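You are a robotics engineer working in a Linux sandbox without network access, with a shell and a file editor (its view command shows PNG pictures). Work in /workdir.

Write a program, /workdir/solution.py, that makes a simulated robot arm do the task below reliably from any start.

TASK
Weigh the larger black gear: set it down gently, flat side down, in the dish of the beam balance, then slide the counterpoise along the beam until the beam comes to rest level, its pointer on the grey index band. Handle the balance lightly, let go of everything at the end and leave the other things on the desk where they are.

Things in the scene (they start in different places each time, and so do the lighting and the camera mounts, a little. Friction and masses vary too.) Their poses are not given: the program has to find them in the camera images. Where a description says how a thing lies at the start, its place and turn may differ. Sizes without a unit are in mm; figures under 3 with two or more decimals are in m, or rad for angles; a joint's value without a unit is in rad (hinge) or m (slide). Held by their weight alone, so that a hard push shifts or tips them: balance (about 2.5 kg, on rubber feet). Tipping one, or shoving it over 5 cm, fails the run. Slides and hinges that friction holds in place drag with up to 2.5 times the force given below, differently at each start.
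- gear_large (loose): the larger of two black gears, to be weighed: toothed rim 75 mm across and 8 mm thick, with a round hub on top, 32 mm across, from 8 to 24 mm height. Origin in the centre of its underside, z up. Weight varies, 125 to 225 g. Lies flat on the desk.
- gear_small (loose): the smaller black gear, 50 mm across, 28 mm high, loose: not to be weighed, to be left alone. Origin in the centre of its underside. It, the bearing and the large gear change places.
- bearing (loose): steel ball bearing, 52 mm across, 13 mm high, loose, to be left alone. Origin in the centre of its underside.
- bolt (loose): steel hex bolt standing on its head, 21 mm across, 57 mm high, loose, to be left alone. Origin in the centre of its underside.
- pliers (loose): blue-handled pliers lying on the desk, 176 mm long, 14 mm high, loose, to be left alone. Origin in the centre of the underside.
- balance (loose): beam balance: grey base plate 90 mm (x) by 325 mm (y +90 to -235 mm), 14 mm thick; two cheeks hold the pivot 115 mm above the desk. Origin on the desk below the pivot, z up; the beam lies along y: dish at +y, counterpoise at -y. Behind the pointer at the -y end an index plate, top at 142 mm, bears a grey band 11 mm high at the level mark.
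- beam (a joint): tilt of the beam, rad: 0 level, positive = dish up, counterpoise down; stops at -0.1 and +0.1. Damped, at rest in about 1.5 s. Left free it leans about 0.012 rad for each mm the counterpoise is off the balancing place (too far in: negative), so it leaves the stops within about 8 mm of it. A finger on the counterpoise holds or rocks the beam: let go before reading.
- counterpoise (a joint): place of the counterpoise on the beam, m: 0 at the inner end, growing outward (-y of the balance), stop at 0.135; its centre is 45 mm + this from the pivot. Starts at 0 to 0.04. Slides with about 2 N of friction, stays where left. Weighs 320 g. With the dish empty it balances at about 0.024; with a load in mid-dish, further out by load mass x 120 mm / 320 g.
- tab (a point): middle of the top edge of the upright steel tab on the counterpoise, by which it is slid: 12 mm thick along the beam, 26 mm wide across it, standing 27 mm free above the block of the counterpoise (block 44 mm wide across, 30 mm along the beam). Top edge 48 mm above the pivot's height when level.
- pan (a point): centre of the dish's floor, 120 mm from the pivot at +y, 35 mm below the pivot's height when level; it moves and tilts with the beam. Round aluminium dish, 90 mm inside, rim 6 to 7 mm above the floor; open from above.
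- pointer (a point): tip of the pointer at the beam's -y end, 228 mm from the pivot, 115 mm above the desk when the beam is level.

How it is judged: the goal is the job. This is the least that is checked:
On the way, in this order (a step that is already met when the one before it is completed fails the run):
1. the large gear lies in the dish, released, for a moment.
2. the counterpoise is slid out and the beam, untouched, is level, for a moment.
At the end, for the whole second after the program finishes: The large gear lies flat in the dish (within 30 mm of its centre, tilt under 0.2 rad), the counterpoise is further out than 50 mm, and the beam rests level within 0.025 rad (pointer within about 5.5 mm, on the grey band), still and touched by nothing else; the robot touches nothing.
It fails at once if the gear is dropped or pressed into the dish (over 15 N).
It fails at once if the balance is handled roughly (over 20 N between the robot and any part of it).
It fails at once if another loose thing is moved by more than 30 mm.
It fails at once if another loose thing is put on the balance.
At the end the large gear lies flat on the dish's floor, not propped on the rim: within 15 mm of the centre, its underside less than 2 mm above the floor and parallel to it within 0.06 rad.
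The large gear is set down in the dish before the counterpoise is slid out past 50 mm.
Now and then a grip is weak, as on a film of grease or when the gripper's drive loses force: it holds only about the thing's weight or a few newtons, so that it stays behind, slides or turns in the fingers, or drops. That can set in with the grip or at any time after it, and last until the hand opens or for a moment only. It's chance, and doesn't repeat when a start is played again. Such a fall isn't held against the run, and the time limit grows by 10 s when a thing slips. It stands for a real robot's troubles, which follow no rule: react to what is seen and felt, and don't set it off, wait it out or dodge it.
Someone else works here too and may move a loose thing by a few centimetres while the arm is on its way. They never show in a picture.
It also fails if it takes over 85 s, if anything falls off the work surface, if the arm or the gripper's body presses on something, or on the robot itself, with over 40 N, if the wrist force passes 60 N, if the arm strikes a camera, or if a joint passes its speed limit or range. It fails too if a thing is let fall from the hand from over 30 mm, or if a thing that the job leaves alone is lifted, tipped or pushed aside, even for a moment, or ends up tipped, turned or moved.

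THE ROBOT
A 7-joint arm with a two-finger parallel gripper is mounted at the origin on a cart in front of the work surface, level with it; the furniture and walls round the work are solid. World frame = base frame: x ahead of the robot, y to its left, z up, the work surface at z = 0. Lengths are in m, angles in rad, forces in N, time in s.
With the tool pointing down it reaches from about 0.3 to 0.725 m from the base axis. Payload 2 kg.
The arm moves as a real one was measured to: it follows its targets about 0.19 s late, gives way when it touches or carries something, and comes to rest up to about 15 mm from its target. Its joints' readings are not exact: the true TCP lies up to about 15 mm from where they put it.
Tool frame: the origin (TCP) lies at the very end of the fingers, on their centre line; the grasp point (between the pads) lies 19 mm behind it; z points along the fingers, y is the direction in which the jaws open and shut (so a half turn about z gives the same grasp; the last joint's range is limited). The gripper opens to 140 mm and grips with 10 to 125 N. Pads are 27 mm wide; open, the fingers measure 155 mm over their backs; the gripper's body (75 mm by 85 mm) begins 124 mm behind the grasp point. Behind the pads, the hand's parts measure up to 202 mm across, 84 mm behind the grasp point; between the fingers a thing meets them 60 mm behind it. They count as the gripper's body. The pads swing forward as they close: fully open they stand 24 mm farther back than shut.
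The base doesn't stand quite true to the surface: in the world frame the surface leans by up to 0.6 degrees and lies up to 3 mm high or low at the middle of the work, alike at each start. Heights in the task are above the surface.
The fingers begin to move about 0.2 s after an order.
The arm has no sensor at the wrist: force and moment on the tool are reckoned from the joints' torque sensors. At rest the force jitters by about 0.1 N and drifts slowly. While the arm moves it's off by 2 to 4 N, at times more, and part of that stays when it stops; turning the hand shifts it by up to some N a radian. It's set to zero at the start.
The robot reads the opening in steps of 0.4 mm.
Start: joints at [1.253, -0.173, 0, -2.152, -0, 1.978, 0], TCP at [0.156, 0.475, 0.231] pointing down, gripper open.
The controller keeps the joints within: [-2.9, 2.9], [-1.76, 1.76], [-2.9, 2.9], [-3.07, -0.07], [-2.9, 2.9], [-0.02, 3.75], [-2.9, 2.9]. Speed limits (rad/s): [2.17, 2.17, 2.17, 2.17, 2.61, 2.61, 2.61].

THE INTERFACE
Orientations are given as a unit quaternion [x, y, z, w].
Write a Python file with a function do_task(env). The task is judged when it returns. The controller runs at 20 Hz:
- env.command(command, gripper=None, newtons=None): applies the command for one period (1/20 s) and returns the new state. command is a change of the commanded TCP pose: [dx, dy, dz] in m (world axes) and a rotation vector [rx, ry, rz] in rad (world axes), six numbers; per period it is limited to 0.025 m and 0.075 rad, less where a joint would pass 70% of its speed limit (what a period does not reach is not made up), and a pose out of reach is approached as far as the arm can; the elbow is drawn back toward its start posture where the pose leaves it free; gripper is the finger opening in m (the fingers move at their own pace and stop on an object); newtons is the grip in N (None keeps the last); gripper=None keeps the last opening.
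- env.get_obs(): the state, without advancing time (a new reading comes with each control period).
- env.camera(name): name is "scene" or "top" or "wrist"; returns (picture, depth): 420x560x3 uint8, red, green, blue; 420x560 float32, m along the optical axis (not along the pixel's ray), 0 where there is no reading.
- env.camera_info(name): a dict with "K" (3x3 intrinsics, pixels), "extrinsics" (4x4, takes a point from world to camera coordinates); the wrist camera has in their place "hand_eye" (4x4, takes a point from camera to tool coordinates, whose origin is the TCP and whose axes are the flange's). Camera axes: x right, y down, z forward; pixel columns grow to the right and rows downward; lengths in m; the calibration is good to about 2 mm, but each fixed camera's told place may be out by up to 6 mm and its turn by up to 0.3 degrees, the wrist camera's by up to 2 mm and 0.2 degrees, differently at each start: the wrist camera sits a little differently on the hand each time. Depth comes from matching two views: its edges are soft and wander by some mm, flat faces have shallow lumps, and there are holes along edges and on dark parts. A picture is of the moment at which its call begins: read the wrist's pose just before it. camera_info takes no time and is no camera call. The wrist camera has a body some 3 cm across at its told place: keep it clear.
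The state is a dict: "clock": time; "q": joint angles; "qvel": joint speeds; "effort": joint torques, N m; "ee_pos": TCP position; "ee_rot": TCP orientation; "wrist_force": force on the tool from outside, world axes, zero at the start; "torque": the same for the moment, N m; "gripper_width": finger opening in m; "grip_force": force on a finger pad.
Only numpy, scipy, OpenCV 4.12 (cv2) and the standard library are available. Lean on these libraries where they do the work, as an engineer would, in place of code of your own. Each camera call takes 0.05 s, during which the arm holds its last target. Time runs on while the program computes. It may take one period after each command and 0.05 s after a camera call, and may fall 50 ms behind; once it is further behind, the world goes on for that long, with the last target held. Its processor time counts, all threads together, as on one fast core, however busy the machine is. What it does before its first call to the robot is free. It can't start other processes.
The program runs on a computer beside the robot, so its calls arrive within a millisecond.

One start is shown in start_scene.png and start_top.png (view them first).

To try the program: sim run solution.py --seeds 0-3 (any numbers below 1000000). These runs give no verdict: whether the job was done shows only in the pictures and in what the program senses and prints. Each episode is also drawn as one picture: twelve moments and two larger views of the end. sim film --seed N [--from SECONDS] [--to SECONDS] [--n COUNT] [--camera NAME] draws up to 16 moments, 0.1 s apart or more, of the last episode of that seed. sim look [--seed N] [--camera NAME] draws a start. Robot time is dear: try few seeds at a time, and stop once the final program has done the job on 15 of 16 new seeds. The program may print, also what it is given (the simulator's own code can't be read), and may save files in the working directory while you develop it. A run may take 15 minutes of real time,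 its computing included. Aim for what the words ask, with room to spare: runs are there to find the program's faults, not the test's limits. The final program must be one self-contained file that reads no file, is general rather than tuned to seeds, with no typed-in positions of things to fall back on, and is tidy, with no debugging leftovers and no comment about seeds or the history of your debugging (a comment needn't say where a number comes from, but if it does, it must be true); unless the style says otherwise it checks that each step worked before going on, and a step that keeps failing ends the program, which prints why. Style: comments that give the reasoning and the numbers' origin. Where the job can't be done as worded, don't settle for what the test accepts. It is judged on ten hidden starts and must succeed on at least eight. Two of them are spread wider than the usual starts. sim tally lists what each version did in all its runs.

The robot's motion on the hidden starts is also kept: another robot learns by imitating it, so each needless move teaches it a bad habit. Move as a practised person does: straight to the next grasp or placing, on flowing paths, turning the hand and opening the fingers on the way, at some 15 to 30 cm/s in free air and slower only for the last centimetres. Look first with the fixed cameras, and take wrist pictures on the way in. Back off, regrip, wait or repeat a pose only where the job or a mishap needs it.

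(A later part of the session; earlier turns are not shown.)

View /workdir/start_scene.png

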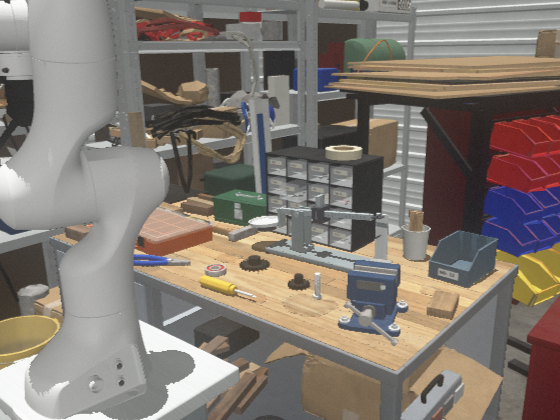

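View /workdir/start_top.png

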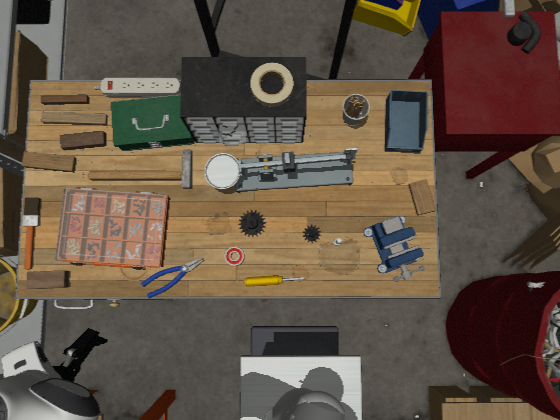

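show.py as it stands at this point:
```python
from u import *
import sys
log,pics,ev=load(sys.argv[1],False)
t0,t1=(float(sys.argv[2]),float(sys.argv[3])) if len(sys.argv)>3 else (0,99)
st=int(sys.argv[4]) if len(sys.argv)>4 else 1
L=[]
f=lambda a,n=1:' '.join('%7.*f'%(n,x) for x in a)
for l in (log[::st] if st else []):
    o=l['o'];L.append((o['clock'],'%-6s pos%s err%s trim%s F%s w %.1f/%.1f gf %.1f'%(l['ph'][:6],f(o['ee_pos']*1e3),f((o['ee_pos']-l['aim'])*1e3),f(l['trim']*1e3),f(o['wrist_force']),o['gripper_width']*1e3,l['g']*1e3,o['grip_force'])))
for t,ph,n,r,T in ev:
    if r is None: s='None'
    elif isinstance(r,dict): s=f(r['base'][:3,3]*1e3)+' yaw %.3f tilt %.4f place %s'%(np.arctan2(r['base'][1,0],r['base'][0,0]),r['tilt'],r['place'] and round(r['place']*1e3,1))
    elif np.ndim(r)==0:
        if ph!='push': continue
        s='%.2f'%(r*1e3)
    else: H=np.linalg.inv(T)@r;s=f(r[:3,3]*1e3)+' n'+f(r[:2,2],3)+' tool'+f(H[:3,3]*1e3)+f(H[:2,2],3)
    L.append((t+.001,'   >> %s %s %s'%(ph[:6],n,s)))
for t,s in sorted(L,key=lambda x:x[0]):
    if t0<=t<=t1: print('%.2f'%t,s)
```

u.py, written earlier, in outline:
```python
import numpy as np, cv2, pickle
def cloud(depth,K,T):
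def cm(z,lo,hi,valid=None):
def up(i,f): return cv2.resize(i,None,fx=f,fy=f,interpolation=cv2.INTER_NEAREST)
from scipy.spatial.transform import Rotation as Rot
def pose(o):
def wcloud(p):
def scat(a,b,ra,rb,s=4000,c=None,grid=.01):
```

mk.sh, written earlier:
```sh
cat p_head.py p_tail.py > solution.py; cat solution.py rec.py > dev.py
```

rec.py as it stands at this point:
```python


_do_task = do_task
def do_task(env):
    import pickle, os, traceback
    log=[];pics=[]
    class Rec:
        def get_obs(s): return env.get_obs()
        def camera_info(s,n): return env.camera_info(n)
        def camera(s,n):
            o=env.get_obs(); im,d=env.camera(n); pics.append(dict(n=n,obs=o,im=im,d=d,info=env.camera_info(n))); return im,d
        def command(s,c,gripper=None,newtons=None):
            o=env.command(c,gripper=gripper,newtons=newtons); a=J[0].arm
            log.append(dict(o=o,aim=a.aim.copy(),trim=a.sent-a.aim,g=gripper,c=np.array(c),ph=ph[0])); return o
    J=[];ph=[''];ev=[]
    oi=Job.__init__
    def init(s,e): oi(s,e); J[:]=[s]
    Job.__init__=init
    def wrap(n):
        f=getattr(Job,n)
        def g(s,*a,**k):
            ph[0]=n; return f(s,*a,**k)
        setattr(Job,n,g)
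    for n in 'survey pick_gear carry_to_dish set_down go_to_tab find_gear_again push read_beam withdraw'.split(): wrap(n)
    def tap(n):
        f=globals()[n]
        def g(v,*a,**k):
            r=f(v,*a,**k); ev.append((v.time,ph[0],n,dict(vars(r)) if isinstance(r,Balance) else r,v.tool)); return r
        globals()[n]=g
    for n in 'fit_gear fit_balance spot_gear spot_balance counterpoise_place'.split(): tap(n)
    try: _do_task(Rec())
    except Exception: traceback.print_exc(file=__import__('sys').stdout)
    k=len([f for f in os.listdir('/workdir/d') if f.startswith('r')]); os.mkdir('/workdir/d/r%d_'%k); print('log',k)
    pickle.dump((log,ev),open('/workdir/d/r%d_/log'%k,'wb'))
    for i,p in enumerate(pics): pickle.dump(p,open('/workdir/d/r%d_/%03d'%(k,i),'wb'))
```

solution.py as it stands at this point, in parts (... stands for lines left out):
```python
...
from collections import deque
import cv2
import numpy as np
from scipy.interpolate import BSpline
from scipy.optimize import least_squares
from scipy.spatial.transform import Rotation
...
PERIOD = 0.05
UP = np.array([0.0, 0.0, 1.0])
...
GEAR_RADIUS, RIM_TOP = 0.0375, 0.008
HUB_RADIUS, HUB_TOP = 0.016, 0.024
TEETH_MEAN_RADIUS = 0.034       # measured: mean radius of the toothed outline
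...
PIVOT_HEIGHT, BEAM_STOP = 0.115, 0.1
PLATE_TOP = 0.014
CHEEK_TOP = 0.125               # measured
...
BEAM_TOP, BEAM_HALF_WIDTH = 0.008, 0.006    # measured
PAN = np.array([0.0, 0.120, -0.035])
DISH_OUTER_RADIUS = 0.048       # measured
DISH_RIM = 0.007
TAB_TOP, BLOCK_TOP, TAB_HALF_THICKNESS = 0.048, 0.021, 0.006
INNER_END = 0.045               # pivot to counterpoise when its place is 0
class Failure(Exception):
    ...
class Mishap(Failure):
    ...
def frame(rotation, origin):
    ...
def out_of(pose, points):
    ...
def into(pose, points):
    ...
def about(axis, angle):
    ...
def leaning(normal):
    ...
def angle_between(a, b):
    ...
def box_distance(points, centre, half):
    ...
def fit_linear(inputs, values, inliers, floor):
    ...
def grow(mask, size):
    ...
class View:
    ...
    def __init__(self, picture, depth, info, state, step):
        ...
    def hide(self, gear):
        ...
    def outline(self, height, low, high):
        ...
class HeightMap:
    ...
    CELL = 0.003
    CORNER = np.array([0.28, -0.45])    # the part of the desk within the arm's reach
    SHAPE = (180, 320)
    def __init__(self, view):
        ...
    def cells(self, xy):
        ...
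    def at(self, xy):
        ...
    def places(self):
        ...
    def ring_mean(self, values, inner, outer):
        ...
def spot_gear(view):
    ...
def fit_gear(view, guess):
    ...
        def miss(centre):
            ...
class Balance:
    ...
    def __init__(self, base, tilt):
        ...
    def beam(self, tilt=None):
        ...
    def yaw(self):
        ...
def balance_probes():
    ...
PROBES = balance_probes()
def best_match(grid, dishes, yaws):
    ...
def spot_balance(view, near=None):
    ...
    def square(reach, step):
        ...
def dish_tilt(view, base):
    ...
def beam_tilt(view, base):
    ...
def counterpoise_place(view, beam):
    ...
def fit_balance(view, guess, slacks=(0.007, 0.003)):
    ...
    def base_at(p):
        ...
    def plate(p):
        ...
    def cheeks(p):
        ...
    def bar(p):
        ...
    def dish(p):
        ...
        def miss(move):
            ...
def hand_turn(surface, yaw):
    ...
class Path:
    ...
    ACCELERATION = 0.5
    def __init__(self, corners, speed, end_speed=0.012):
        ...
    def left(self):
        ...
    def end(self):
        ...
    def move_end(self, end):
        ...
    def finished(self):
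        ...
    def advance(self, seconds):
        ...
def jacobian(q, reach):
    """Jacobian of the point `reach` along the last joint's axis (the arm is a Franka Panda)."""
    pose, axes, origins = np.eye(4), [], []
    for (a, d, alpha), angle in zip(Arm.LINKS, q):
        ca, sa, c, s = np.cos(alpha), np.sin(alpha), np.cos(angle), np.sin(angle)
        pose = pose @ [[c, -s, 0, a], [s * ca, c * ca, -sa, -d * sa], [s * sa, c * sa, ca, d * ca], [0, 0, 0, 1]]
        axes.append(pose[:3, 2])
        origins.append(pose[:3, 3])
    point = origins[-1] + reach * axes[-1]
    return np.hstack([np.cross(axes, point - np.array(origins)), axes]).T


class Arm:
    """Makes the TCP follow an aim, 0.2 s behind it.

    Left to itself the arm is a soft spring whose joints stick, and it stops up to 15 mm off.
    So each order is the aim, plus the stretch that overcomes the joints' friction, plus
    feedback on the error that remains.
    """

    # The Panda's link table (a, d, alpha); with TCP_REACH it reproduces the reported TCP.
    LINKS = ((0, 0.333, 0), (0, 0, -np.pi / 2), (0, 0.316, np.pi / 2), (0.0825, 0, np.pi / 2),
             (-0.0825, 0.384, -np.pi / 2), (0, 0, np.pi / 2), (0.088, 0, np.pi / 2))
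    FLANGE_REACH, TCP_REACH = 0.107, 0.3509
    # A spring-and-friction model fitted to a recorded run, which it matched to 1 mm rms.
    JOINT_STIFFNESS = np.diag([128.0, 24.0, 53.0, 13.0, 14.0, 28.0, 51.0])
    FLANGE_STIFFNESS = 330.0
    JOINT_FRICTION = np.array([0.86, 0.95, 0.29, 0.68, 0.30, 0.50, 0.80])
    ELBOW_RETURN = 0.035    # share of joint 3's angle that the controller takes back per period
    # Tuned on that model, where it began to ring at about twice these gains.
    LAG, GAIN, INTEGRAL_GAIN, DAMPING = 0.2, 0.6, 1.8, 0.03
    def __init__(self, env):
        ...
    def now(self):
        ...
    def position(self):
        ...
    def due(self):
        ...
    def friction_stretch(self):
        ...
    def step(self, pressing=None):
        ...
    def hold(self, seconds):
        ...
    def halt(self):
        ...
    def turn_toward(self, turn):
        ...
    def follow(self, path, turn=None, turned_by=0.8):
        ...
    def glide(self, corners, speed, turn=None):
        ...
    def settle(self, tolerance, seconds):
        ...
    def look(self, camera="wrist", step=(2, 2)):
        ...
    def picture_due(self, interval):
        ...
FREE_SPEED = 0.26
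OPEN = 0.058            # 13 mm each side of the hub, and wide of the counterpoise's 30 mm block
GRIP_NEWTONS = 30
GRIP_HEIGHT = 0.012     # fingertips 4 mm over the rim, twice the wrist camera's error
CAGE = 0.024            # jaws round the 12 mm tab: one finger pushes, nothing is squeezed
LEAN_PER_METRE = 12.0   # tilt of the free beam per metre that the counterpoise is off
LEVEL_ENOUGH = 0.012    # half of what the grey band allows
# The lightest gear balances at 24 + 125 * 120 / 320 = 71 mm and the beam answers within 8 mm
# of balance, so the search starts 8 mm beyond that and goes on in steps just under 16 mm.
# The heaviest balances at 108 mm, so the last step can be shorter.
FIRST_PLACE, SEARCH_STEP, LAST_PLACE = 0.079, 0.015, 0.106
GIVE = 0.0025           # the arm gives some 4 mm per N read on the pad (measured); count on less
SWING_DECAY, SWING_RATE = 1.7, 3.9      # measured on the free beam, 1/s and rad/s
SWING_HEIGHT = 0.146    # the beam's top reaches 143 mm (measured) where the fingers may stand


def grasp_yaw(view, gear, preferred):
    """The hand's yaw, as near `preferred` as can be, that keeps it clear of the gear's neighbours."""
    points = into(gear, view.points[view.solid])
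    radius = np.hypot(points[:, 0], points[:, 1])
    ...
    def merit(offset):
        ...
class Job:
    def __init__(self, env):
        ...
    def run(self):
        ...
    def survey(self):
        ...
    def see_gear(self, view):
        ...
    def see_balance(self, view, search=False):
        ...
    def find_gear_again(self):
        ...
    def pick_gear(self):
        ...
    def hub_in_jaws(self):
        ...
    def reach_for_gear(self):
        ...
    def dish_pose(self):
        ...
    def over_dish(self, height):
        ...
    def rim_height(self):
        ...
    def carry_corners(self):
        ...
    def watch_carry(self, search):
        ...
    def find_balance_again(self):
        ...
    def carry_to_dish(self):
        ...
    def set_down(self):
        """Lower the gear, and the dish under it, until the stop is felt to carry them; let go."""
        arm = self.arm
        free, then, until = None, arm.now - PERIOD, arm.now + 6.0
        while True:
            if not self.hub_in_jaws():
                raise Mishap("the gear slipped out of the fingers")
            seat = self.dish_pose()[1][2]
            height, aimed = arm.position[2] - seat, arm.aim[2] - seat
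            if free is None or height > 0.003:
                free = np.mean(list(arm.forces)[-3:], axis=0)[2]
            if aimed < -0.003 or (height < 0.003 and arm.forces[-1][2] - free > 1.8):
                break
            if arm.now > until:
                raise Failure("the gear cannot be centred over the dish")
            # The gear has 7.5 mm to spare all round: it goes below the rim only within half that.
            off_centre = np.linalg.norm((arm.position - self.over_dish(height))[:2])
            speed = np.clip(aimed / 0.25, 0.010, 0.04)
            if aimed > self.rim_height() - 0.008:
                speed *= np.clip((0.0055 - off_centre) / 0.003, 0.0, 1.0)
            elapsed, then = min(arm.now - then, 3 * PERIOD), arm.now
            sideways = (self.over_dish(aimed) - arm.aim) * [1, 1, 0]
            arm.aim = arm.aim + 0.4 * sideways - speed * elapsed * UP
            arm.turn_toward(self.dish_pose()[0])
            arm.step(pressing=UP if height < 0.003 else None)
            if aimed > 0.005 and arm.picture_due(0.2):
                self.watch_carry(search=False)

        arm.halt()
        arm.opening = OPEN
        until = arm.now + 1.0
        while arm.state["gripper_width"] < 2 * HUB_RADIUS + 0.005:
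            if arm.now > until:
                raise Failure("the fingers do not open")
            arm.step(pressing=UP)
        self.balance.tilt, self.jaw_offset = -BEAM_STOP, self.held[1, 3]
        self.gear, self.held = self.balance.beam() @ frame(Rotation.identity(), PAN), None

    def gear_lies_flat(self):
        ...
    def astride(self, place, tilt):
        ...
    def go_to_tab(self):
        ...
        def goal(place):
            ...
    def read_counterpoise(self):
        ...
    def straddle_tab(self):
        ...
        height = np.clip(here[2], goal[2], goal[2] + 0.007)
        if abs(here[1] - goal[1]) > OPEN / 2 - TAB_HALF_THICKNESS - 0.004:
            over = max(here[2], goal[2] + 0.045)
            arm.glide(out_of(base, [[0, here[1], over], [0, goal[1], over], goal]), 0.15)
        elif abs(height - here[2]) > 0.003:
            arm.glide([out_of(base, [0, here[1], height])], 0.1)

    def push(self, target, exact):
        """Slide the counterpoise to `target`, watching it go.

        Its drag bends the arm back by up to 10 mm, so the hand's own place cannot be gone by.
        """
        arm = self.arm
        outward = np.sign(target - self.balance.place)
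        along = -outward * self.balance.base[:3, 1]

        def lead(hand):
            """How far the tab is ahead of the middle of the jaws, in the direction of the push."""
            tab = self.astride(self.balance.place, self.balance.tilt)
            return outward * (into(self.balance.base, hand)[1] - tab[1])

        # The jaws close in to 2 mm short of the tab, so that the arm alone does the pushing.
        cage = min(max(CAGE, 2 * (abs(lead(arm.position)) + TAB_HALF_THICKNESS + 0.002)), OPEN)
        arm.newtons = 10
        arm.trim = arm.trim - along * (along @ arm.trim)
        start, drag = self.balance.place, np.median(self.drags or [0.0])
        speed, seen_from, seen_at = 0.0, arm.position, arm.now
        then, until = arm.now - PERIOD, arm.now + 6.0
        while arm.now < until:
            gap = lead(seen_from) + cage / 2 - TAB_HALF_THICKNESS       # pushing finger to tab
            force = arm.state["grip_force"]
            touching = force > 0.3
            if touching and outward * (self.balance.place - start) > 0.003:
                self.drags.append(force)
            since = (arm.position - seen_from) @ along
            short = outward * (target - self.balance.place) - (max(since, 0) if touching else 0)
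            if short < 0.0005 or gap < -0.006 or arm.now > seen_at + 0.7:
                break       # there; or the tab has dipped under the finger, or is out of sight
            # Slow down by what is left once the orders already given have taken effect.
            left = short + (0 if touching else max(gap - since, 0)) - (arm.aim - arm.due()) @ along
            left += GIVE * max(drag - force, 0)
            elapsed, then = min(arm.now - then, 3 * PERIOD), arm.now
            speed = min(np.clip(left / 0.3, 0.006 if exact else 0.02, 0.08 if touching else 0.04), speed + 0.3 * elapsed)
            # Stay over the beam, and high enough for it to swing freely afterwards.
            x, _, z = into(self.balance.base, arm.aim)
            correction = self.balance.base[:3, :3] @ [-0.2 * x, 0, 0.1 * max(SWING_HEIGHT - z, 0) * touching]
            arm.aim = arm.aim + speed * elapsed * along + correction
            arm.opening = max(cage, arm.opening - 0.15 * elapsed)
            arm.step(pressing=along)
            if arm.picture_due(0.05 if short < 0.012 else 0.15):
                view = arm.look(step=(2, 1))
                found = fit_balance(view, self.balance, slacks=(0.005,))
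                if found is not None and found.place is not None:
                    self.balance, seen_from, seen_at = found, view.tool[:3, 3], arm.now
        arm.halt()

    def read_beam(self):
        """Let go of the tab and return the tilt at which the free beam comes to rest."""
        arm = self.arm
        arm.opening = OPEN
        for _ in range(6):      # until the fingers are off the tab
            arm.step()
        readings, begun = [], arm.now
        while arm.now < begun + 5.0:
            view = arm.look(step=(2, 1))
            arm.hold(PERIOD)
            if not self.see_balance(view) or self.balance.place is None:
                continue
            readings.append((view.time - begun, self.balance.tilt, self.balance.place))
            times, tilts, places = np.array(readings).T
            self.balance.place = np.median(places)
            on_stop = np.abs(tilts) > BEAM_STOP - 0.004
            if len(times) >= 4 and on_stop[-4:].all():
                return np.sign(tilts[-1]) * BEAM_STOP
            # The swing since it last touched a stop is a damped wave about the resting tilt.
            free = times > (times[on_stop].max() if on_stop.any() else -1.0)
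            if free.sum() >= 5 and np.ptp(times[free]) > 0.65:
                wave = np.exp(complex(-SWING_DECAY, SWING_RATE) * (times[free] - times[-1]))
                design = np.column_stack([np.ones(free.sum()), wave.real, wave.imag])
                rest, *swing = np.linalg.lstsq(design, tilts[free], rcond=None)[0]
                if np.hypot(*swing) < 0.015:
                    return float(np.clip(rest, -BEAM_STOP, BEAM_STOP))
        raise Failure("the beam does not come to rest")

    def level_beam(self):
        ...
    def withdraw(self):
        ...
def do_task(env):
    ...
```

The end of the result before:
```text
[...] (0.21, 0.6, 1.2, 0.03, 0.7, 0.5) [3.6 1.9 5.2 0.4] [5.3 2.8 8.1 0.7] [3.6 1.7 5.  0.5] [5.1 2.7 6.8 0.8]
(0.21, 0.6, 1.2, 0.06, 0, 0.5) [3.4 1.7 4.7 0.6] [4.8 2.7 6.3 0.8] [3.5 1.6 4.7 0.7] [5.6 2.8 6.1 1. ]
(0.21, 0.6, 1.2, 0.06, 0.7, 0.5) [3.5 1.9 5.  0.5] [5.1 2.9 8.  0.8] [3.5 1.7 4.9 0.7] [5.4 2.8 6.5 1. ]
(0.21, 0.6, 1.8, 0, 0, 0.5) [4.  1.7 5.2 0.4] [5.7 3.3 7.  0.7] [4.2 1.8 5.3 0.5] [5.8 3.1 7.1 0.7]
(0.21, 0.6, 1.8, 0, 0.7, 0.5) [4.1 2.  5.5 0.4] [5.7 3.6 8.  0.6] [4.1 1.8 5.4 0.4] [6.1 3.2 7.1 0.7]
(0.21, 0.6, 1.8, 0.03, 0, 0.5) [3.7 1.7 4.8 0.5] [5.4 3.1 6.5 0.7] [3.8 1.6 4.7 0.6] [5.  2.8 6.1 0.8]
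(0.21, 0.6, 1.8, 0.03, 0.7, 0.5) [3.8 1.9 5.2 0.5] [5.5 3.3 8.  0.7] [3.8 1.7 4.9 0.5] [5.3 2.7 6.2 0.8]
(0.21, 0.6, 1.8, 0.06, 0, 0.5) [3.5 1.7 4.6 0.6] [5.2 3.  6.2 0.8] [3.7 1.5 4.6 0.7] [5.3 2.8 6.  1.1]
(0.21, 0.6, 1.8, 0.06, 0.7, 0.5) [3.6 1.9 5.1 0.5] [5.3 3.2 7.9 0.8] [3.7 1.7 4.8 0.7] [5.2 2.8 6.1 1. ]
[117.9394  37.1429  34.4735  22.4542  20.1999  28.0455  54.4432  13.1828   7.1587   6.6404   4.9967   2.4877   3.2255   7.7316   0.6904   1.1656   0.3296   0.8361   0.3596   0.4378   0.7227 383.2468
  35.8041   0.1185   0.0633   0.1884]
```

```bash
cd /workdir; sed -i 's/0.2, 0.6, 1.8, 0.03/0.2, 0.6, 1.4, 0.03/; s/# Tuned on that model, where it began to ring at about twice these gains./# Tuned on that model, then lowered because the arm itself rang at about 3 Hz./' p_tail.py; sh mk.sh; sim run dev.py --seeds 4-7
```

```text
seed 4: ran (20.88 s, 0.23 s of it while the program computed)
  peaks (forces smoothed over 0.04 s; joint_speed as a share of its limit): {'wrist_N': 5.07, 'joint_speed': 0.35}
  printed:
    13.2 s: counterpoise at 83.6 mm (aimed 79.0), beam at -0.100 rad
    15.8 s: counterpoise at 99.6 mm (aimed 98.6), beam at +0.061 rad
    18.6 s: counterpoise at 94.1 mm (aimed 94.5), beam at -0.009 rad
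    Done at 19.5 s: the beam rests at -0.010 rad
    log 8
seed 5: ran (18.28 s, 0.23 s of it while the program computed)
  peaks (forces smoothed over 0.04 s; joint_speed as a share of its limit): {'wrist_N': 4.75, 'joint_speed': 0.34}
  printed:
    12.1 s: counterpoise at 83.1 mm (aimed 79.0), beam at -0.100 rad
    14.2 s: counterpoise at 100.9 mm (aimed 98.1), beam at -0.018 rad
    16.0 s: counterpoise at 102.8 mm (aimed 102.4), beam at +0.008 rad
    Done at 16.9 s: the beam rests at +0.009 rad
    log 6
seed 6: ran (17.3 s, 0.4 s of it while the program computed)
  peaks (forces smoothed over 0.04 s; joint_speed as a share of its limit): {'wrist_N': 4.62, 'joint_speed': 0.38}
  printed:
    12.1 s: counterpoise at 81.4 mm (aimed 79.0), beam at +0.047 rad
    14.9 s: counterpoise at 77.1 mm (aimed 77.6), beam at -0.003 rad
    Done at 15.8 s: the beam rests at -0.005 rad
    log 5
seed 7: ran (18.16 s, 0.26 s of it while the program computed)
  peaks (forces smoothed over 0.04 s; joint_speed as a share of its limit): {'wrist_N': 5.91, 'joint_speed': 0.53}
  printed:
    12.9 s: counterpoise at 80.7 mm (aimed 79.0), beam at +0.094 rad
    15.9 s: counterpoise at 73.3 mm (aimed 72.9), beam at -0.001 rad
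    Done at 16.8 s: the beam rests at -0.007 rad
    log 7
seed 4 drawn, picture: /workdir/pics/film_11_4.png
seed 5 drawn, picture: /workdir/pics/film_11_5.png
seed 6 drawn, picture: /workdir/pics/film_11_6.png
seed 7 drawn, picture: /workdir/pics/film_11_7.png
4 run
```

```bash
cd /workdir; python3 show.py 7 12.8 20 2| grep -v "counterpoise_pl" | cut -c1-140; python3 show.py 8 10.3 12.8 1| grep -v "counterpoise_pl" | cut -c1-140
```

View /workdir/pics/film_11_7.png

```text
12.83 read_b pos  590.3  -125.9   164.4 err   -0.0    -0.0    -0.0 trim   -0.1    -5.0     2.9 F    1.4    -3.1    -0.4 w 58.1/58.0 gf 0.0
12.83    >> read_b fit_balance   567.9    -5.5     6.8 yaw 0.177 tilt 0.0934 place 81.0
12.98 read_b pos  590.3  -125.9   164.4 err    0.1     0.0     0.7 trim    0.4    -5.2     2.4 F    1.5    -2.8    -0.5 w 58.1/58.0 gf 0.0
13.08 read_b pos  590.3  -125.9   164.3 err    0.7     0.2     5.8 trim    1.0    -5.4     0.2 F    1.2    -2.7    -0.3 w 58.1/58.0 gf 0.0
13.18 read_b pos  592.6  -126.7   163.7 err    3.7    -0.4    10.4 trim   -0.3    -5.2    -0.7 F    1.6    -2.8     1.3 w 58.1/58.0 gf 0.0
13.28 read_b pos  593.5  -127.4   159.3 err    5.1    -1.0     9.3 trim   -3.0    -4.7    -0.9 F    1.6    -3.0     1.2 w 58.1/58.0 gf 0.0
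13.38 read_b pos  591.4  -127.6   153.0 err    3.2    -1.2     5.0 trim   -2.4    -4.9     0.1 F    0.3    -2.5     0.1 w 58.1/58.0 gf 0.0
13.48 read_b pos  589.0  -127.5   148.2 err    1.0    -1.0     1.1 trim   -1.3    -5.4     1.4 F    0.5    -2.3     0.4 w 58.1/58.0 gf 0.0
13.53    >> push fit_balance   567.7    -5.2     6.9 yaw 0.177 tilt 0.0938 place 81.0
13.63 push   pos  588.2  -126.9   146.5 err    1.0    -5.0    -0.6 trim   -3.9    -1.8     3.8 F    0.6    -2.9     1.4 w 58.1/35.5 gf 0.0
13.63    >> push fit_balance   567.8    -5.3     6.9 yaw 0.177 tilt 0.0939 place 81.0
13.73    >> push fit_balance   567.7    -5.4     6.9 yaw 0.178 tilt 0.0934 place 80.8
13.83 push   pos  587.7  -121.4   148.1 err    1.6    -6.0     1.1 trim   -7.7    -3.1     5.1 F    0.7    -2.7     0.6 w 40.5/24.0 gf 0.0
13.83    >> push fit_balance   567.9    -5.0     6.9 yaw 0.176 tilt 0.0939 place 80.8
13.93    >> push fit_balance   567.8    -4.9     7.0 yaw 0.177 tilt 0.0904 place 78.3
14.03 push   pos  586.4  -120.8   151.6 err    1.1    -9.9     4.0 trim   -7.8    -1.2     2.8 F    2.0    -3.9    -0.1 w 23.9/24.0 gf 1.0
14.03    >> push fit_balance   567.8    -4.9     6.9 yaw 0.177 tilt 0.0738 place 78.2
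14.13    >> push fit_balance   567.8    -4.8     7.0 yaw 0.178 tilt 0.0640 place 78.4
14.23 push   pos  586.3  -120.0   153.3 err    1.5   -11.6     4.4 trim   -9.3     2.2    -0.2 F    1.4    -7.4     0.7 w 23.9/24.0 gf 2.3
14.23    >> push fit_balance   567.7    -4.6     7.0 yaw 0.179 tilt 0.0603 place 78.2
14.33    >> push fit_balance   567.8    -4.6     7.1 yaw 0.178 tilt 0.0623 place 77.8
14.43 push   pos  586.0  -118.1   152.7 err    1.4   -11.6     2.7 trim  -10.4     3.5    -0.5 F    1.9    -7.9     0.9 w 23.9/24.0 gf 2.4
14.43    >> push fit_balance   567.8    -4.5     7.1 yaw 0.179 tilt 0.0662 place 75.8
14.53    >> push fit_balance   567.8    -4.5     7.1 yaw 0.178 tilt 0.0676 place 74.4
14.63 push   pos  585.6  -115.3   152.6 err    1.2   -10.1     1.9 trim  -11.1     2.7    -0.4 F    1.0    -7.8     0.5 w 23.9/24.0 gf 2.3
14.63    >> push fit_balance   568.0    -4.5     7.1 yaw 0.177 tilt 0.0678 place 73.7
14.73    >> push fit_balance   567.9    -4.4     7.1 yaw 0.178 tilt 0.0641 place 72.6
14.83 read_b pos  585.5  -114.7   153.5 err   -0.0     0.1     0.2 trim  -10.7    -2.6     0.4 F    1.1    -8.2     0.4 w 23.9/58.0 gf 2.3
14.93 read_b pos  585.4  -115.4   153.7 err   -0.1    -0.6     0.5 trim  -10.7    -2.8     0.1 F   -0.7    -3.2    -0.9 w 23.9/58.0 gf 0.0
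15.03 read_b pos  584.6  -116.6   153.1 err   -1.0    -1.8    -0.1 trim  -10.2    -1.7     0.4 F   -0.3    -3.4    -0.9 w 33.8/58.0 gf 0.0
15.08    >> read_b fit_balance   568.1    -5.0     7.2 yaw 0.178 tilt 0.0382 place 72.9
15.18 read_b pos  584.0  -117.1   152.7 err   -1.6    -2.3    -0.6 trim   -9.8    -1.4     0.6 F    0.0    -2.9    -0.7 w 58.1/58.0 gf 0.0
15.18    >> read_b fit_balance   568.2    -5.0     7.1 yaw 0.177 tilt 0.0211 place 73.2
15.28    >> read_b fit_balance   568.2    -5.0     7.2 yaw 0.177 tilt 0.0047 place 73.3
15.38 read_b pos  584.0  -117.1   152.7 err   -0.0    -0.0     0.0 trim   -8.2     0.9     1.3 F    0.1    -3.1    -0.8 w 58.1/58.0 gf 0.0
15.38    >> read_b fit_balance   568.1    -4.9     7.2 yaw 0.178 tilt -0.0074 place 73.5
15.48    >> read_b fit_balance   568.1    -4.9     7.1 yaw 0.178 tilt -0.0146 place 73.7
15.58 read_b pos  584.0  -117.1   152.7 err   -0.0    -0.0     0.0 trim   -8.2     0.9     1.3 F    0.0    -3.0    -0.8 w 58.1/58.0 gf 0.0
15.58    >> read_b fit_balance   568.1    -4.8     7.2 yaw 0.178 tilt -0.0182 place 73.6
15.68    >> read_b fit_balance   568.1    -4.8     7.2 yaw 0.178 tilt -0.0181 place 73.3
15.78 read_b pos  584.0  -117.1   152.7 err    0.0     0.0     0.0 trim   -8.2     0.9     1.3 F    0.0    -3.1    -0.8 w 58.1/58.0 gf 0.0
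15.78    >> read_b fit_balance   568.1    -5.1     7.2 yaw 0.178 tilt -0.0159 place 73.0
15.93 withdr pos  584.0  -117.0   152.7 err    0.0     0.0    -0.7 trim   -8.7     0.8     1.5 F    0.0    -3.1    -0.6 w 58.1/58.0 gf 0.0
16.03 withdr pos  583.9  -116.9   152.6 err   -0.0     0.2    -6.0 trim   -6.9     0.2     2.9 F    0.3    -3.0    -0.5 w 58.1/58.0 gf 0.0
16.13 withdr pos  582.6  -116.7   153.0 err   -1.4     0.4   -16.0 trim   -3.9    -0.5     4.7 F   -0.6    -2.6    -1.8 w 58.1/58.0 gf 0.0
16.23 withdr pos  582.7  -116.8   157.6 err   -1.3     0.3   -24.2 trim   -3.4    -0.5     5.7 F   -0.4    -2.3    -2.2 w 58.1/58.0 gf 0.0
16.33 withdr pos  584.2  -117.0   168.1 err    0.2     0.0   -22.5 trim   -4.4    -0.4     5.6 F    0.2    -2.5    -1.2 w 58.1/58.0 gf 0.0
16.43 withdr pos  585.7  -117.2   181.2 err    1.7    -0.2   -14.8 trim   -5.7    -0.3     4.4 F    0.9    -2.5    -0.3 w 58.1/58.0 gf 0.0
16.53 withdr pos  586.1  -117.2   192.1 err    2.1    -0.1    -7.4 trim   -6.4    -0.4     2.9 F   -0.3    -1.8     0.2 w 58.1/58.0 gf 0.0
16.63 withdr pos  585.5  -117.0   198.2 err    1.5    -0.0    -3.4 trim   -6.2    -0.5     2.1 F   -0.8    -2.4     0.0 w 58.1/58.0 gf 0.0
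16.73 withdr pos  584.7  -116.9   200.5 err    0.7     0.1    -2.2 trim   -5.9    -0.6     2.7 F   -0.5    -2.0    -0.7 w 58.1/58.0 gf 0.0
16.73    >> withdr fit_balance   568.3    -5.4     7.2 yaw 0.178 tilt -0.0070 place 73.1
10.31 go_to_ pos  613.7   -52.2   182.9 err   -1.3     6.4    12.4 trim    5.5     5.9    -2.3 F    0.6     2.8     0.7 w 58.1/58.0 gf 0.0
10.36 go_to_ pos  614.7   -54.8   177.8 err   -0.2     4.2     9.4 trim    5.2     6.1    -1.2 F    0.7     2.8    -0.2 w 58.1/58.0 gf 0.0
10.41 go_to_ pos  615.4   -56.6   173.4 err    0.6     2.7     6.9 trim    4.6     6.2    -0.6 F   -0.2     2.3     0.1 w 58.1/58.0 gf 0.0
10.46 go_to_ pos  615.9   -57.5   170.1 err    1.1     1.9     5.1 trim    4.3     6.3    -0.1 F    0.1     3.0     0.5 w 58.1/58.0 gf 0.0
10.51 go_to_ pos  616.3   -57.8   167.9 err    1.5     1.8     4.0 trim    3.9     5.8     0.0 F    0.2     3.2     1.0 w 58.1/58.0 gf 0.0
10.56 go_to_ pos  616.5   -57.7   166.6 err    1.8     1.9     3.6 trim    3.5     5.0    -0.2 F    0.6     3.5     0.5 w 58.1/58.0 gf 0.0
10.61 go_to_ pos  616.7   -57.3   165.9 err    2.0     2.4     3.6 trim    3.2     4.0    -0.9 F    0.3     4.1     1.3 w 58.1/58.0 gf 0.0
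10.66 go_to_ pos  616.8   -57.0   165.6 err    2.2     2.8     3.3 trim    2.9     3.0    -1.7 F    0.3     3.9     1.2 w 58.1/58.0 gf 0.0
10.71 push   pos  616.9   -56.8   165.2 err    2.2     3.7     2.9 trim    3.2    -0.2    -2.3 F    0.3     4.0     1.1 w 58.1/50.5 gf 0.0
10.71    >> push fit_balance   607.6    17.1     5.1 yaw 0.108 tilt -0.0992 place 39.0
10.81 push   pos  616.8   -57.7   164.1 err    1.7     6.8     1.8 trim    4.0    -0.2    -2.0 F    0.1     4.0     0.9 w 58.1/35.5 gf 0.0
10.86 push   pos  616.5   -58.9   163.7 err    1.3     7.5     1.3 trim    4.4     0.3    -1.7 F    0.3     4.4     0.8 w 58.1/28.0 gf 0.0
10.91 push   pos  616.2   -60.7   163.5 err    1.0     7.8     1.1 trim    5.1     0.7    -1.3 F    0.4     5.1     0.9 w 51.0/24.0 gf 0.0
10.91    >> push fit_balance   607.5    16.9     5.1 yaw 0.108 tilt -0.0998 place 38.7
11.01 push   pos  615.8   -65.1   163.4 err    0.1     7.4     0.9 trim    6.4     1.3    -0.6 F    0.5     4.7     0.4 w 40.5/24.0 gf 0.0
11.06 push   pos  615.5   -67.1   163.4 err   -0.3     7.3     0.9 trim    7.3     1.7    -0.3 F    0.8     5.5     2.1 w 29.6/24.0 gf 3.1
11.11 push   pos  615.5   -67.3   163.3 err   -0.5     9.9     0.7 trim    7.7     1.4    -0.2 F    1.2     7.2    -0.1 w 24.3/24.0 gf 1.7
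11.11    >> push fit_balance   607.2    16.6     5.0 yaw 0.108 tilt -0.0905 place 41.4
11.21 push   pos  615.8   -67.5   163.0 err   -1.0    17.6     0.4 trim    6.5     0.1    -0.1 F   -0.8     7.9     0.7 w 23.9/24.0 gf 1.8
11.26 push   pos  615.7   -68.0   162.7 err   -1.4    21.2    -0.0 trim    5.7    -2.0     0.0 F   -0.2     9.0     0.1 w 23.9/24.0 gf 1.8
11.31 push   pos  615.9   -69.2   162.3 err   -1.6    23.8    -0.4 trim    5.4    -3.0     0.4 F   -0.8     9.8     0.1 w 23.9/24.0 gf 1.9
11.31    >> push fit_balance   607.4    16.2     5.0 yaw 0.108 tilt -0.0762 place 42.1
11.41 push   pos  616.5   -76.0   161.6 err   -1.8    24.4    -1.2 trim    4.0    -3.4     0.6 F   -1.0     9.3    -0.4 w 23.9/24.0 gf 1.9
11.46 push   pos  616.9   -80.8   161.3 err   -1.6    22.1    -1.5 trim    3.6    -2.4     1.2 F   -0.3     8.6    -0.1 w 23.9/24.0 gf 1.9
11.51 push   pos  617.3   -85.8   161.1 err   -1.4    18.9    -1.8 trim    3.2    -1.2     1.5 F   -0.1     8.5    -0.8 w 23.9/24.0 gf 1.9
11.51    >> push fit_balance   607.0    15.8     4.8 yaw 0.109 tilt -0.0498 place 57.0
11.61 push   pos  618.0   -95.3   160.9 err   -0.9    12.3    -2.0 trim    3.2    -0.3     1.7 F    0.4     7.3    -1.4 w 23.9/24.0 gf 1.8
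11.66 push   pos  618.3   -98.7   160.9 err   -0.6     9.8    -2.0 trim    3.0     1.5     2.0 F    0.9     7.8    -2.0 w 23.9/24.0 gf 1.7
11.71 push   pos  618.5  -101.1   161.0 err   -0.5     8.5    -1.9 trim    3.0     1.5     2.1 F    1.4     7.0    -1.6 w 23.9/24.0 gf 1.7
11.71    >> push fit_balance   606.6    15.5     4.7 yaw 0.108 tilt -0.0430 place 71.7
11.81 push   pos  618.6  -102.8   161.2 err   -0.4     8.8    -1.7 trim    3.0     1.1     2.2 F    1.3     7.5    -1.2 w 23.9/24.0 gf 1.7
11.81    >> push fit_balance   606.5    15.4     4.7 yaw 0.109 tilt -0.0438 place 73.3
11.91 push   pos  618.6  -102.8   161.5 err   -0.5    10.8    -1.4 trim    3.1    -0.2     2.3 F    1.0     7.8    -1.5 w 23.9/24.0 gf 1.7
11.91    >> push fit_balance   606.4    15.5     4.6 yaw 0.109 tilt -0.0463 place 73.5
12.01 push   pos  618.6  -103.1   161.8 err   -0.6    12.5    -1.2 trim    3.1    -2.0     2.3 F    1.2     8.0    -1.6 w 23.9/24.0 gf 1.7
12.01    >> push fit_balance   606.7    15.2     4.6 yaw 0.108 tilt -0.0493 place 74.0
12.11 push   pos  618.8  -105.0   161.9 err   -0.6    12.6    -1.1 trim    3.0    -2.8     2.3 F    1.5     8.1    -1.8 w 23.9/24.0 gf 1.8
12.11    >> push fit_balance   606.6    15.0     4.6 yaw 0.109 tilt -0.0489 place 75.4
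12.21 push   pos  619.0  -108.3   161.9 err   -0.5    11.3    -1.1 trim    2.9    -2.5     2.4 F    1.2     8.6    -1.8 w 23.9/24.0 gf 1.8
12.21    >> push fit_balance   606.4    15.0     4.6 yaw 0.109 tilt -0.0476 place 78.9
12.31 read_b pos  619.3  -111.7   161.9 err    0.1    -1.7    -0.0 trim    2.5     2.3     1.9 F    1.8     7.9    -1.7 w 23.9/58.0 gf 1.7
12.36 read_b pos  619.4  -112.8   161.8 err    0.3    -2.7    -0.1 trim    2.3     3.9     2.0 F    1.4     6.6    -0.6 w 23.9/58.0 gf 1.6
12.41 read_b pos  619.5  -112.3   161.7 err    0.3    -2.2    -0.3 trim    2.1     4.0     2.1 F    2.8     4.3     0.3 w 23.9/58.0 gf 0.0
12.46 read_b pos  620.0  -110.7   161.8 err    0.8    -0.6    -0.1 trim    1.9     2.5     2.3 F    2.5     4.0    -0.4 w 23.9/58.0 gf 0.0
12.51 read_b pos  620.7  -108.7   162.1 err    1.5     1.4     0.2 trim    1.2     0.6     2.0 F    2.7     4.3    -0.2 w 33.8/58.0 gf 0.0
12.56 read_b pos  621.2  -107.0   162.3 err    2.0     3.0     0.4 trim    0.6    -1.3     1.8 F    1.9     4.4    -0.3 w 46.5/58.0 gf 0.0
12.56    >> read_b fit_balance   606.3    15.3     4.5 yaw 0.107 tilt -0.0658 place 83.5
12.66 read_b pos  621.5  -105.9   162.4 err    2.3     4.1     0.5 trim    0.6    -1.3     1.8 F    1.4     4.6    -0.1 w 58.1/58.0 gf 0.0
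12.66    >> read_b fit_balance   606.4    15.2     4.5 yaw 0.109 tilt -0.0898 place 83.3
12.76 read_b pos  621.4  -106.9   162.4 err   -0.2    -0.9     0.0 trim   -1.7    -5.4     1.3 F    1.6     4.3    -0.1 w 58.1/58.0 gf 0.0
12.76    >> read_b fit_balance   606.3    15.2     4.5 yaw 0.108 tilt -0.0981 place 83.4
```

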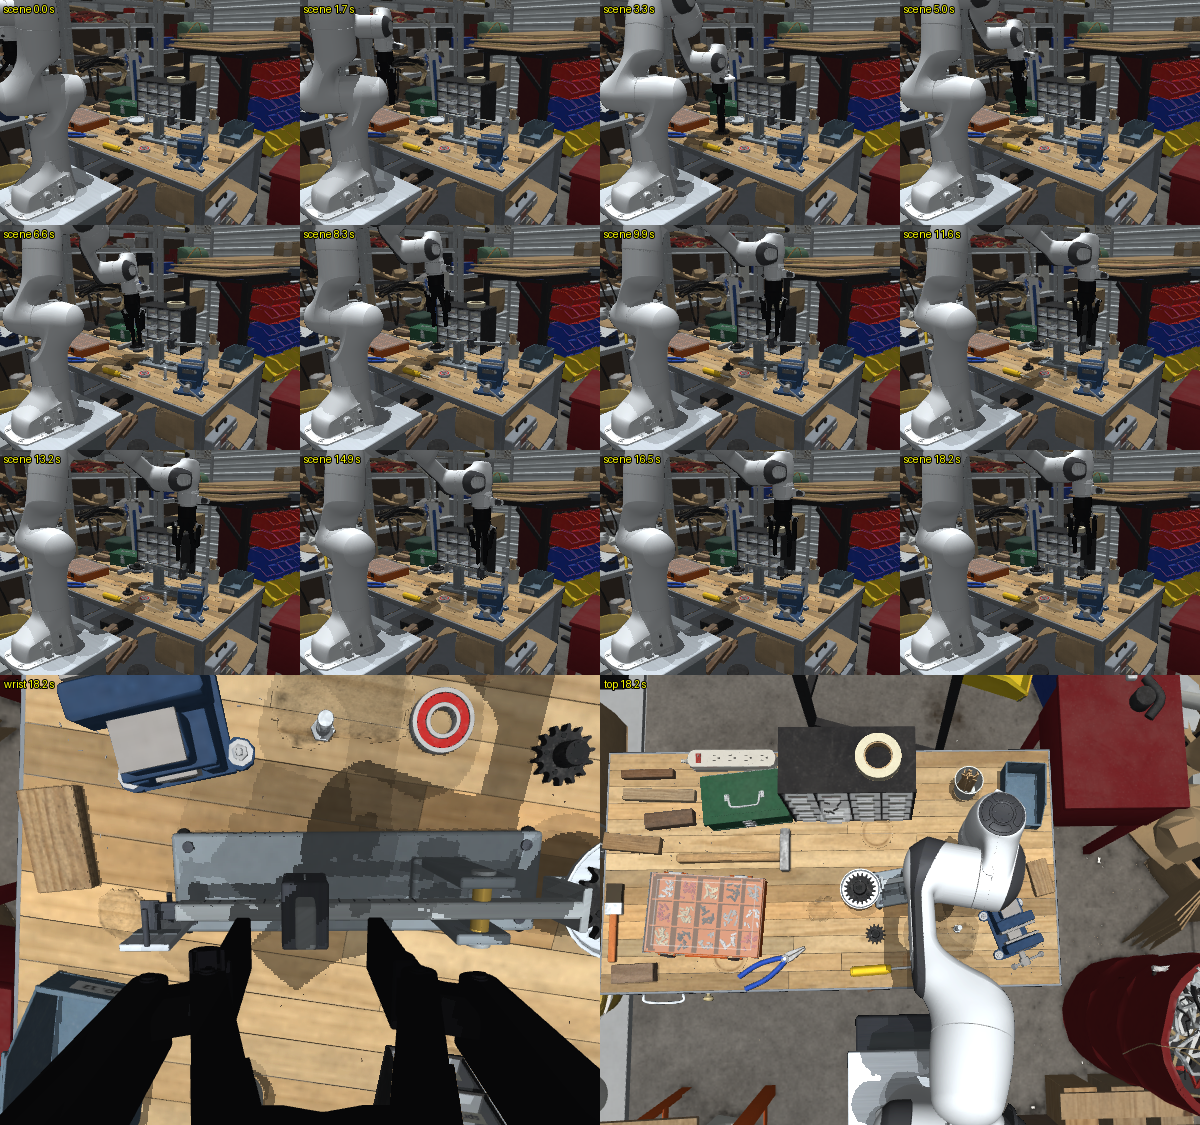

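```bash
cd /workdir; python3 - <<'E'
from u import *
from scipy.optimize import least_squares
for k in (4,5,6,7,8):
    log,_,ev=load(k,False);seg=[];cur=[]
    for e in ev:
        if e[2]!='fit_balance':continue
        if e[1]=='read_beam' and e[3]: cur.append((e[0],e[3]['tilt'],e[3]['place']))
        elif cur: seg.append(np.array(cur,float));cur=[]
    for d in seg:
        t,y,p=d.T;on=np.abs(y)>.096;m=t>(t[on].max() if on.any() else 0)
        if m.sum()<7 or np.ptp(y[m])<.02: continue
        t=t[m]-t[m][0];y=y[m]
        f=least_squares(lambda p:p[0]+np.exp(-p[1]*t)*(p[3]*np.cos(p[2]*t)+p[4]*np.sin(p[2]*t))-y,[0,2,4,0,0]);print(k,np.nanmedian(p).round(4),f.x,len(t))
s=open('p_tail.py').read()
a=s.index('    def push(');b=s.index('    def read_beam')
s=s[:a]+'''    def push(self, target, exact):
        """Slide the counterpoise to `target`, watching it go; creep up to it if `exact`.

        Its drag bends the arm back by up to 10 mm, so the hand's own place cannot be gone by.
        """
        arm, start = self.arm, self.balance.place
        outward = np.sign(target - start)
        along = -outward * self.balance.base[:3, 1]
        drag = np.median(self.drags or [0.0])

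        def lead(hand):
            """How far the tab is ahead of the middle of the jaws, in the direction of the push."""
            tab = self.astride(self.balance.place, self.balance.tilt)
            return outward * (into(self.balance.base, hand)[1] - tab[1])

        # The jaws close in to 2 mm short of the tab, so that the arm alone does the pushing.
        cage = float(np.clip(2 * (abs(lead(arm.position)) + TAB_HALF_THICKNESS + 0.002), CAGE, OPEN))
        arm.opening, arm.newtons = cage, 10
        arm.trim = arm.trim - along * (along @ arm.trim)
        begun = seen_at = arm.now
        speed, then, seen_from = 0.0, arm.now - PERIOD, arm.position
        recent = deque([(then, arm.position @ along)], maxlen=2)
        while arm.now < begun + 6.0:
            force = arm.state["grip_force"]
            touching = force > 0.3
            if touching and outward * (self.balance.place - start) > 0.003:
                self.drags.append(force)
            pace = max(arm.position @ along - recent[0][1], 0) / (arm.now - recent[0][0])
            recent.append((arm.now, arm.position @ along))
            since = (arm.position - seen_from) @ along                  # travel since the picture
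            gap = lead(seen_from) + cage / 2 - TAB_HALF_THICKNESS       # pushing finger to tab
            short = outward * (target - self.balance.place) - touching * max(since, 0)
            if short < touching * pace * COAST:
                break
            if gap < -0.006 or arm.now > seen_at + 0.7:
                break       # the tab has dipped under the finger or is out of sight: look anew

            # Slow down by what is left once the orders already given have taken effect.
            ordered = (arm.aim - arm.due()) @ along
            left = short - ordered + GIVE * max(drag - force, 0)
            wanted = np.clip(left / 0.4, 0.006 if exact else 0.02, 0.06)
            if not touching:
                # A knock would send it on by millimetres: meet it slowly, and with the jaws at rest.
                meeting = 0.015 if arm.now > begun + 0.12 else 0.0
                wanted = meeting + max(gap - since - ordered - 0.002, 0) / 0.3
            elapsed, then = min(arm.now - then, 3 * PERIOD), arm.now
            speed = min(wanted, speed + 0.2 * elapsed)
            # Stay over the beam, and end high enough for it to swing freely.
            x, _, z = into(self.balance.base, arm.aim)
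            correction = [-0.2 * x, 0, 0.1 * max(SWING_HEIGHT - z, 0) * touching]
            arm.aim = arm.aim + speed * elapsed * along + self.balance.base[:3, :3] @ correction
            arm.step(pressing=along)

            if arm.picture_due(0.05 if short < 0.012 else 0.15):
                view = arm.look(step=(2, 1))
                found = fit_balance(view, self.balance, slacks=(0.005,))
                if found is not None and found.place is not None:
                    self.balance, seen_from, seen_at = found, view.tool[:3, 3], arm.now
        arm.halt()

'''+s[b:]
s=s.replace('''SWING_DECAY, SWING_RATE = 1.7, 3.9      # measured on the free beam, 1/s and rad/s
''','''COAST = 0.11            # it slides on for this long after the order to stop (measured)
# The free beam's swing, -decay + i rate, at two places of the counterpoise (measured).
SWING_PLACES, SWINGS = (0.073, 0.107), (-2.4 + 4.6j, -1.7 + 3.9j)
''').replace("np.exp(complex(-SWING_DECAY, SWING_RATE) * (times[free] - times[-1]))","np.exp(np.interp(self.balance.place, SWING_PLACES, SWINGS) * (times[free] - times[-1]))")
open('p_tail.py','w').write(s)
s=open('rec.py').read()
s=s.replace("    k=len([f for f in os.listdir('/workdir/d') if f.startswith('r')]); os.mkdir('/workdir/d/r%d_'%k); print('log',k)","""    k=9
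    while True:
        try: os.mkdir('/workdir/d/r%d_'%k); break
        except FileExistsError: k+=1
    print('log',k)""")
open('rec.py','w').write(s)
E
sh mk.sh; sim run dev.py --seeds 8-15 | grep -v drawn
```

```text
5 0.0814 [ 0.051   2.1801  4.1799 -0.0599  0.0123] 10
5 0.0771 [ 1.3957  0.0894  0.3331 -1.3815 -0.6563] 8
6 0.1009 [-0.0108  3.0255  4.6306 -0.0425 -0.0044] 8
7 0.0733 [-0.0073  2.4144  4.3071  0.0456 -0.0131] 8
8 0.0996 [ 0.0625  1.8173  3.9687 -0.0955  0.04  ] 13
8 0.0941 [-0.0154  2.5958 -4.4997  0.0446  0.0021] 8
seed 8: ran (18.26 s, 0.26 s of it while the program computed)
  peaks (forces smoothed over 0.04 s; joint_speed as a share of its limit): {'wrist_N': 4.75, 'joint_speed': 0.24}; upsets: ['gear_large was moved 16 mm at 2.4 s']
  printed:
    13.4 s: counterpoise at 80.2 mm (aimed 79.0), beam at -0.044 rad
    15.9 s: counterpoise at 83.6 mm (aimed 83.9), beam at -0.000 rad
    Done at 16.8 s: the beam rests at -0.001 rad
    log 10
seed 9: ran (26.93 s, 0.38 s of it while the program computed)
  peaks (forces smoothed over 0.04 s; joint_speed as a share of its limit): {'wrist_N': 5.64, 'joint_speed': 0.27}; upsets: ['gear_large was moved 22 mm at 2.5 s']
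  printed:
    14.0 s: counterpoise at 80.5 mm (aimed 79.0), beam at -0.100 rad
    16.4 s: counterpoise at 97.0 mm (aimed 95.5), beam at -0.100 rad
    19.1 s: counterpoise at 108.2 mm (aimed 106.0), beam at +0.027 rad
    21.3 s: counterpoise at 108.4 mm (aimed 106.0), beam at +0.026 rad
    24.5 s: counterpoise at 105.6 mm (aimed 106.2), beam at -0.004 rad
    Done at 25.4 s: the beam rests at -0.004 rad
    log 13
seed 10: ran (20.4 s, 0.3 s of it while the program computed)
  peaks (forces smoothed over 0.04 s; joint_speed as a share of its limit): {'wrist_N': 5.58, 'joint_speed': 0.25}
  printed:
    13.5 s: counterpoise at 80.7 mm (aimed 79.0), beam at -0.100 rad
    15.5 s: counterpoise at 94.5 mm (aimed 95.7), beam at -0.100 rad
    18.0 s: counterpoise at 106.3 mm (aimed 106.0), beam at +0.008 rad
    Done at 18.9 s: the beam rests at +0.008 rad
    log 9
seed 11: ran (21.43 s, 0.33 s of it while the program computed)
  peaks (forces smoothed over 0.04 s; joint_speed as a share of its limit): {'wrist_N': 5.64, 'joint_speed': 0.23}
  printed:
    12.5 s: counterpoise at 79.8 mm (aimed 79.0), beam at -0.100 rad
    15.6 s: counterpoise at 94.5 mm (aimed 94.8), beam at +0.070 rad
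    19.0 s: counterpoise at 89.3 mm (aimed 88.7), beam at +0.004 rad
    Done at 19.9 s: the beam rests at +0.006 rad
    log 11
seed 12: ran (25.72 s, 0.37 s of it while the program computed)
  peaks (forces smoothed over 0.04 s; joint_speed as a share of its limit): {'wrist_N': 7.05, 'joint_speed': 0.3}
  printed:
    14.8 s: counterpoise at 80.4 mm (aimed 79.0), beam at -0.100 rad
    16.9 s: counterpoise at 93.5 mm (aimed 95.4), beam at -0.100 rad
    19.6 s: counterpoise at 105.0 mm (aimed 106.0), beam at +0.013 rad
    23.3 s: counterpoise at 103.1 mm (aimed 103.9), beam at -0.006 rad
    Done at 24.2 s: the beam rests at -0.004 rad
    log 12
seed 13: ran (27.6 s, 0.25 s of it while the program computed)
  peaks (forces smoothed over 0.04 s; joint_speed as a share of its limit): {'wrist_N': 5.26, 'joint_speed': 0.29}; upsets: ['gear_large was moved 32 mm at 1.9 s']
  printed:
    4.6 s: the gear slipped out of the fingers
    17.4 s: counterpoise at 80.5 mm (aimed 79.0), beam at -0.100 rad
    20.1 s: counterpoise at 95.4 mm (aimed 95.5), beam at +0.061 rad
    23.6 s: counterpoise at 89.6 mm (aimed 90.4), beam at -0.012 rad
    25.3 s: counterpoise at 90.1 mm (aimed 90.6), beam at -0.006 rad
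    Done at 26.2 s: the beam rests at -0.007 rad
    log 15
seed 14: ran (18.57 s, 0.22 s of it while the program computed)
  peaks (forces smoothed over 0.04 s; joint_speed as a share of its limit): {'wrist_N': 4.35, 'joint_speed': 0.34}
  printed:
    14.0 s: counterpoise at 79.5 mm (aimed 79.0), beam at -0.080 rad
    16.3 s: counterpoise at 84.9 mm (aimed 86.2), beam at -0.011 rad
    Done at 17.2 s: the beam rests at -0.011 rad
    log 14
seed 15: ran (23.47 s, 0.32 s of it while the program computed)
  peaks (forces smoothed over 0.04 s; joint_speed as a share of its limit): {'wrist_N': 5.64, 'joint_speed': 0.29}
  printed:
    5.3 s: the gear is no longer seen in the hand
    16.4 s: counterpoise at 81.1 mm (aimed 79.0), beam at -0.100 rad
    18.5 s: counterpoise at 94.5 mm (aimed 96.1), beam at -0.100 rad
    21.2 s: counterpoise at 105.8 mm (aimed 106.0), beam at +0.011 rad
    Done at 22.1 s: the beam rests at +0.012 rad
    log 16
8 run
```

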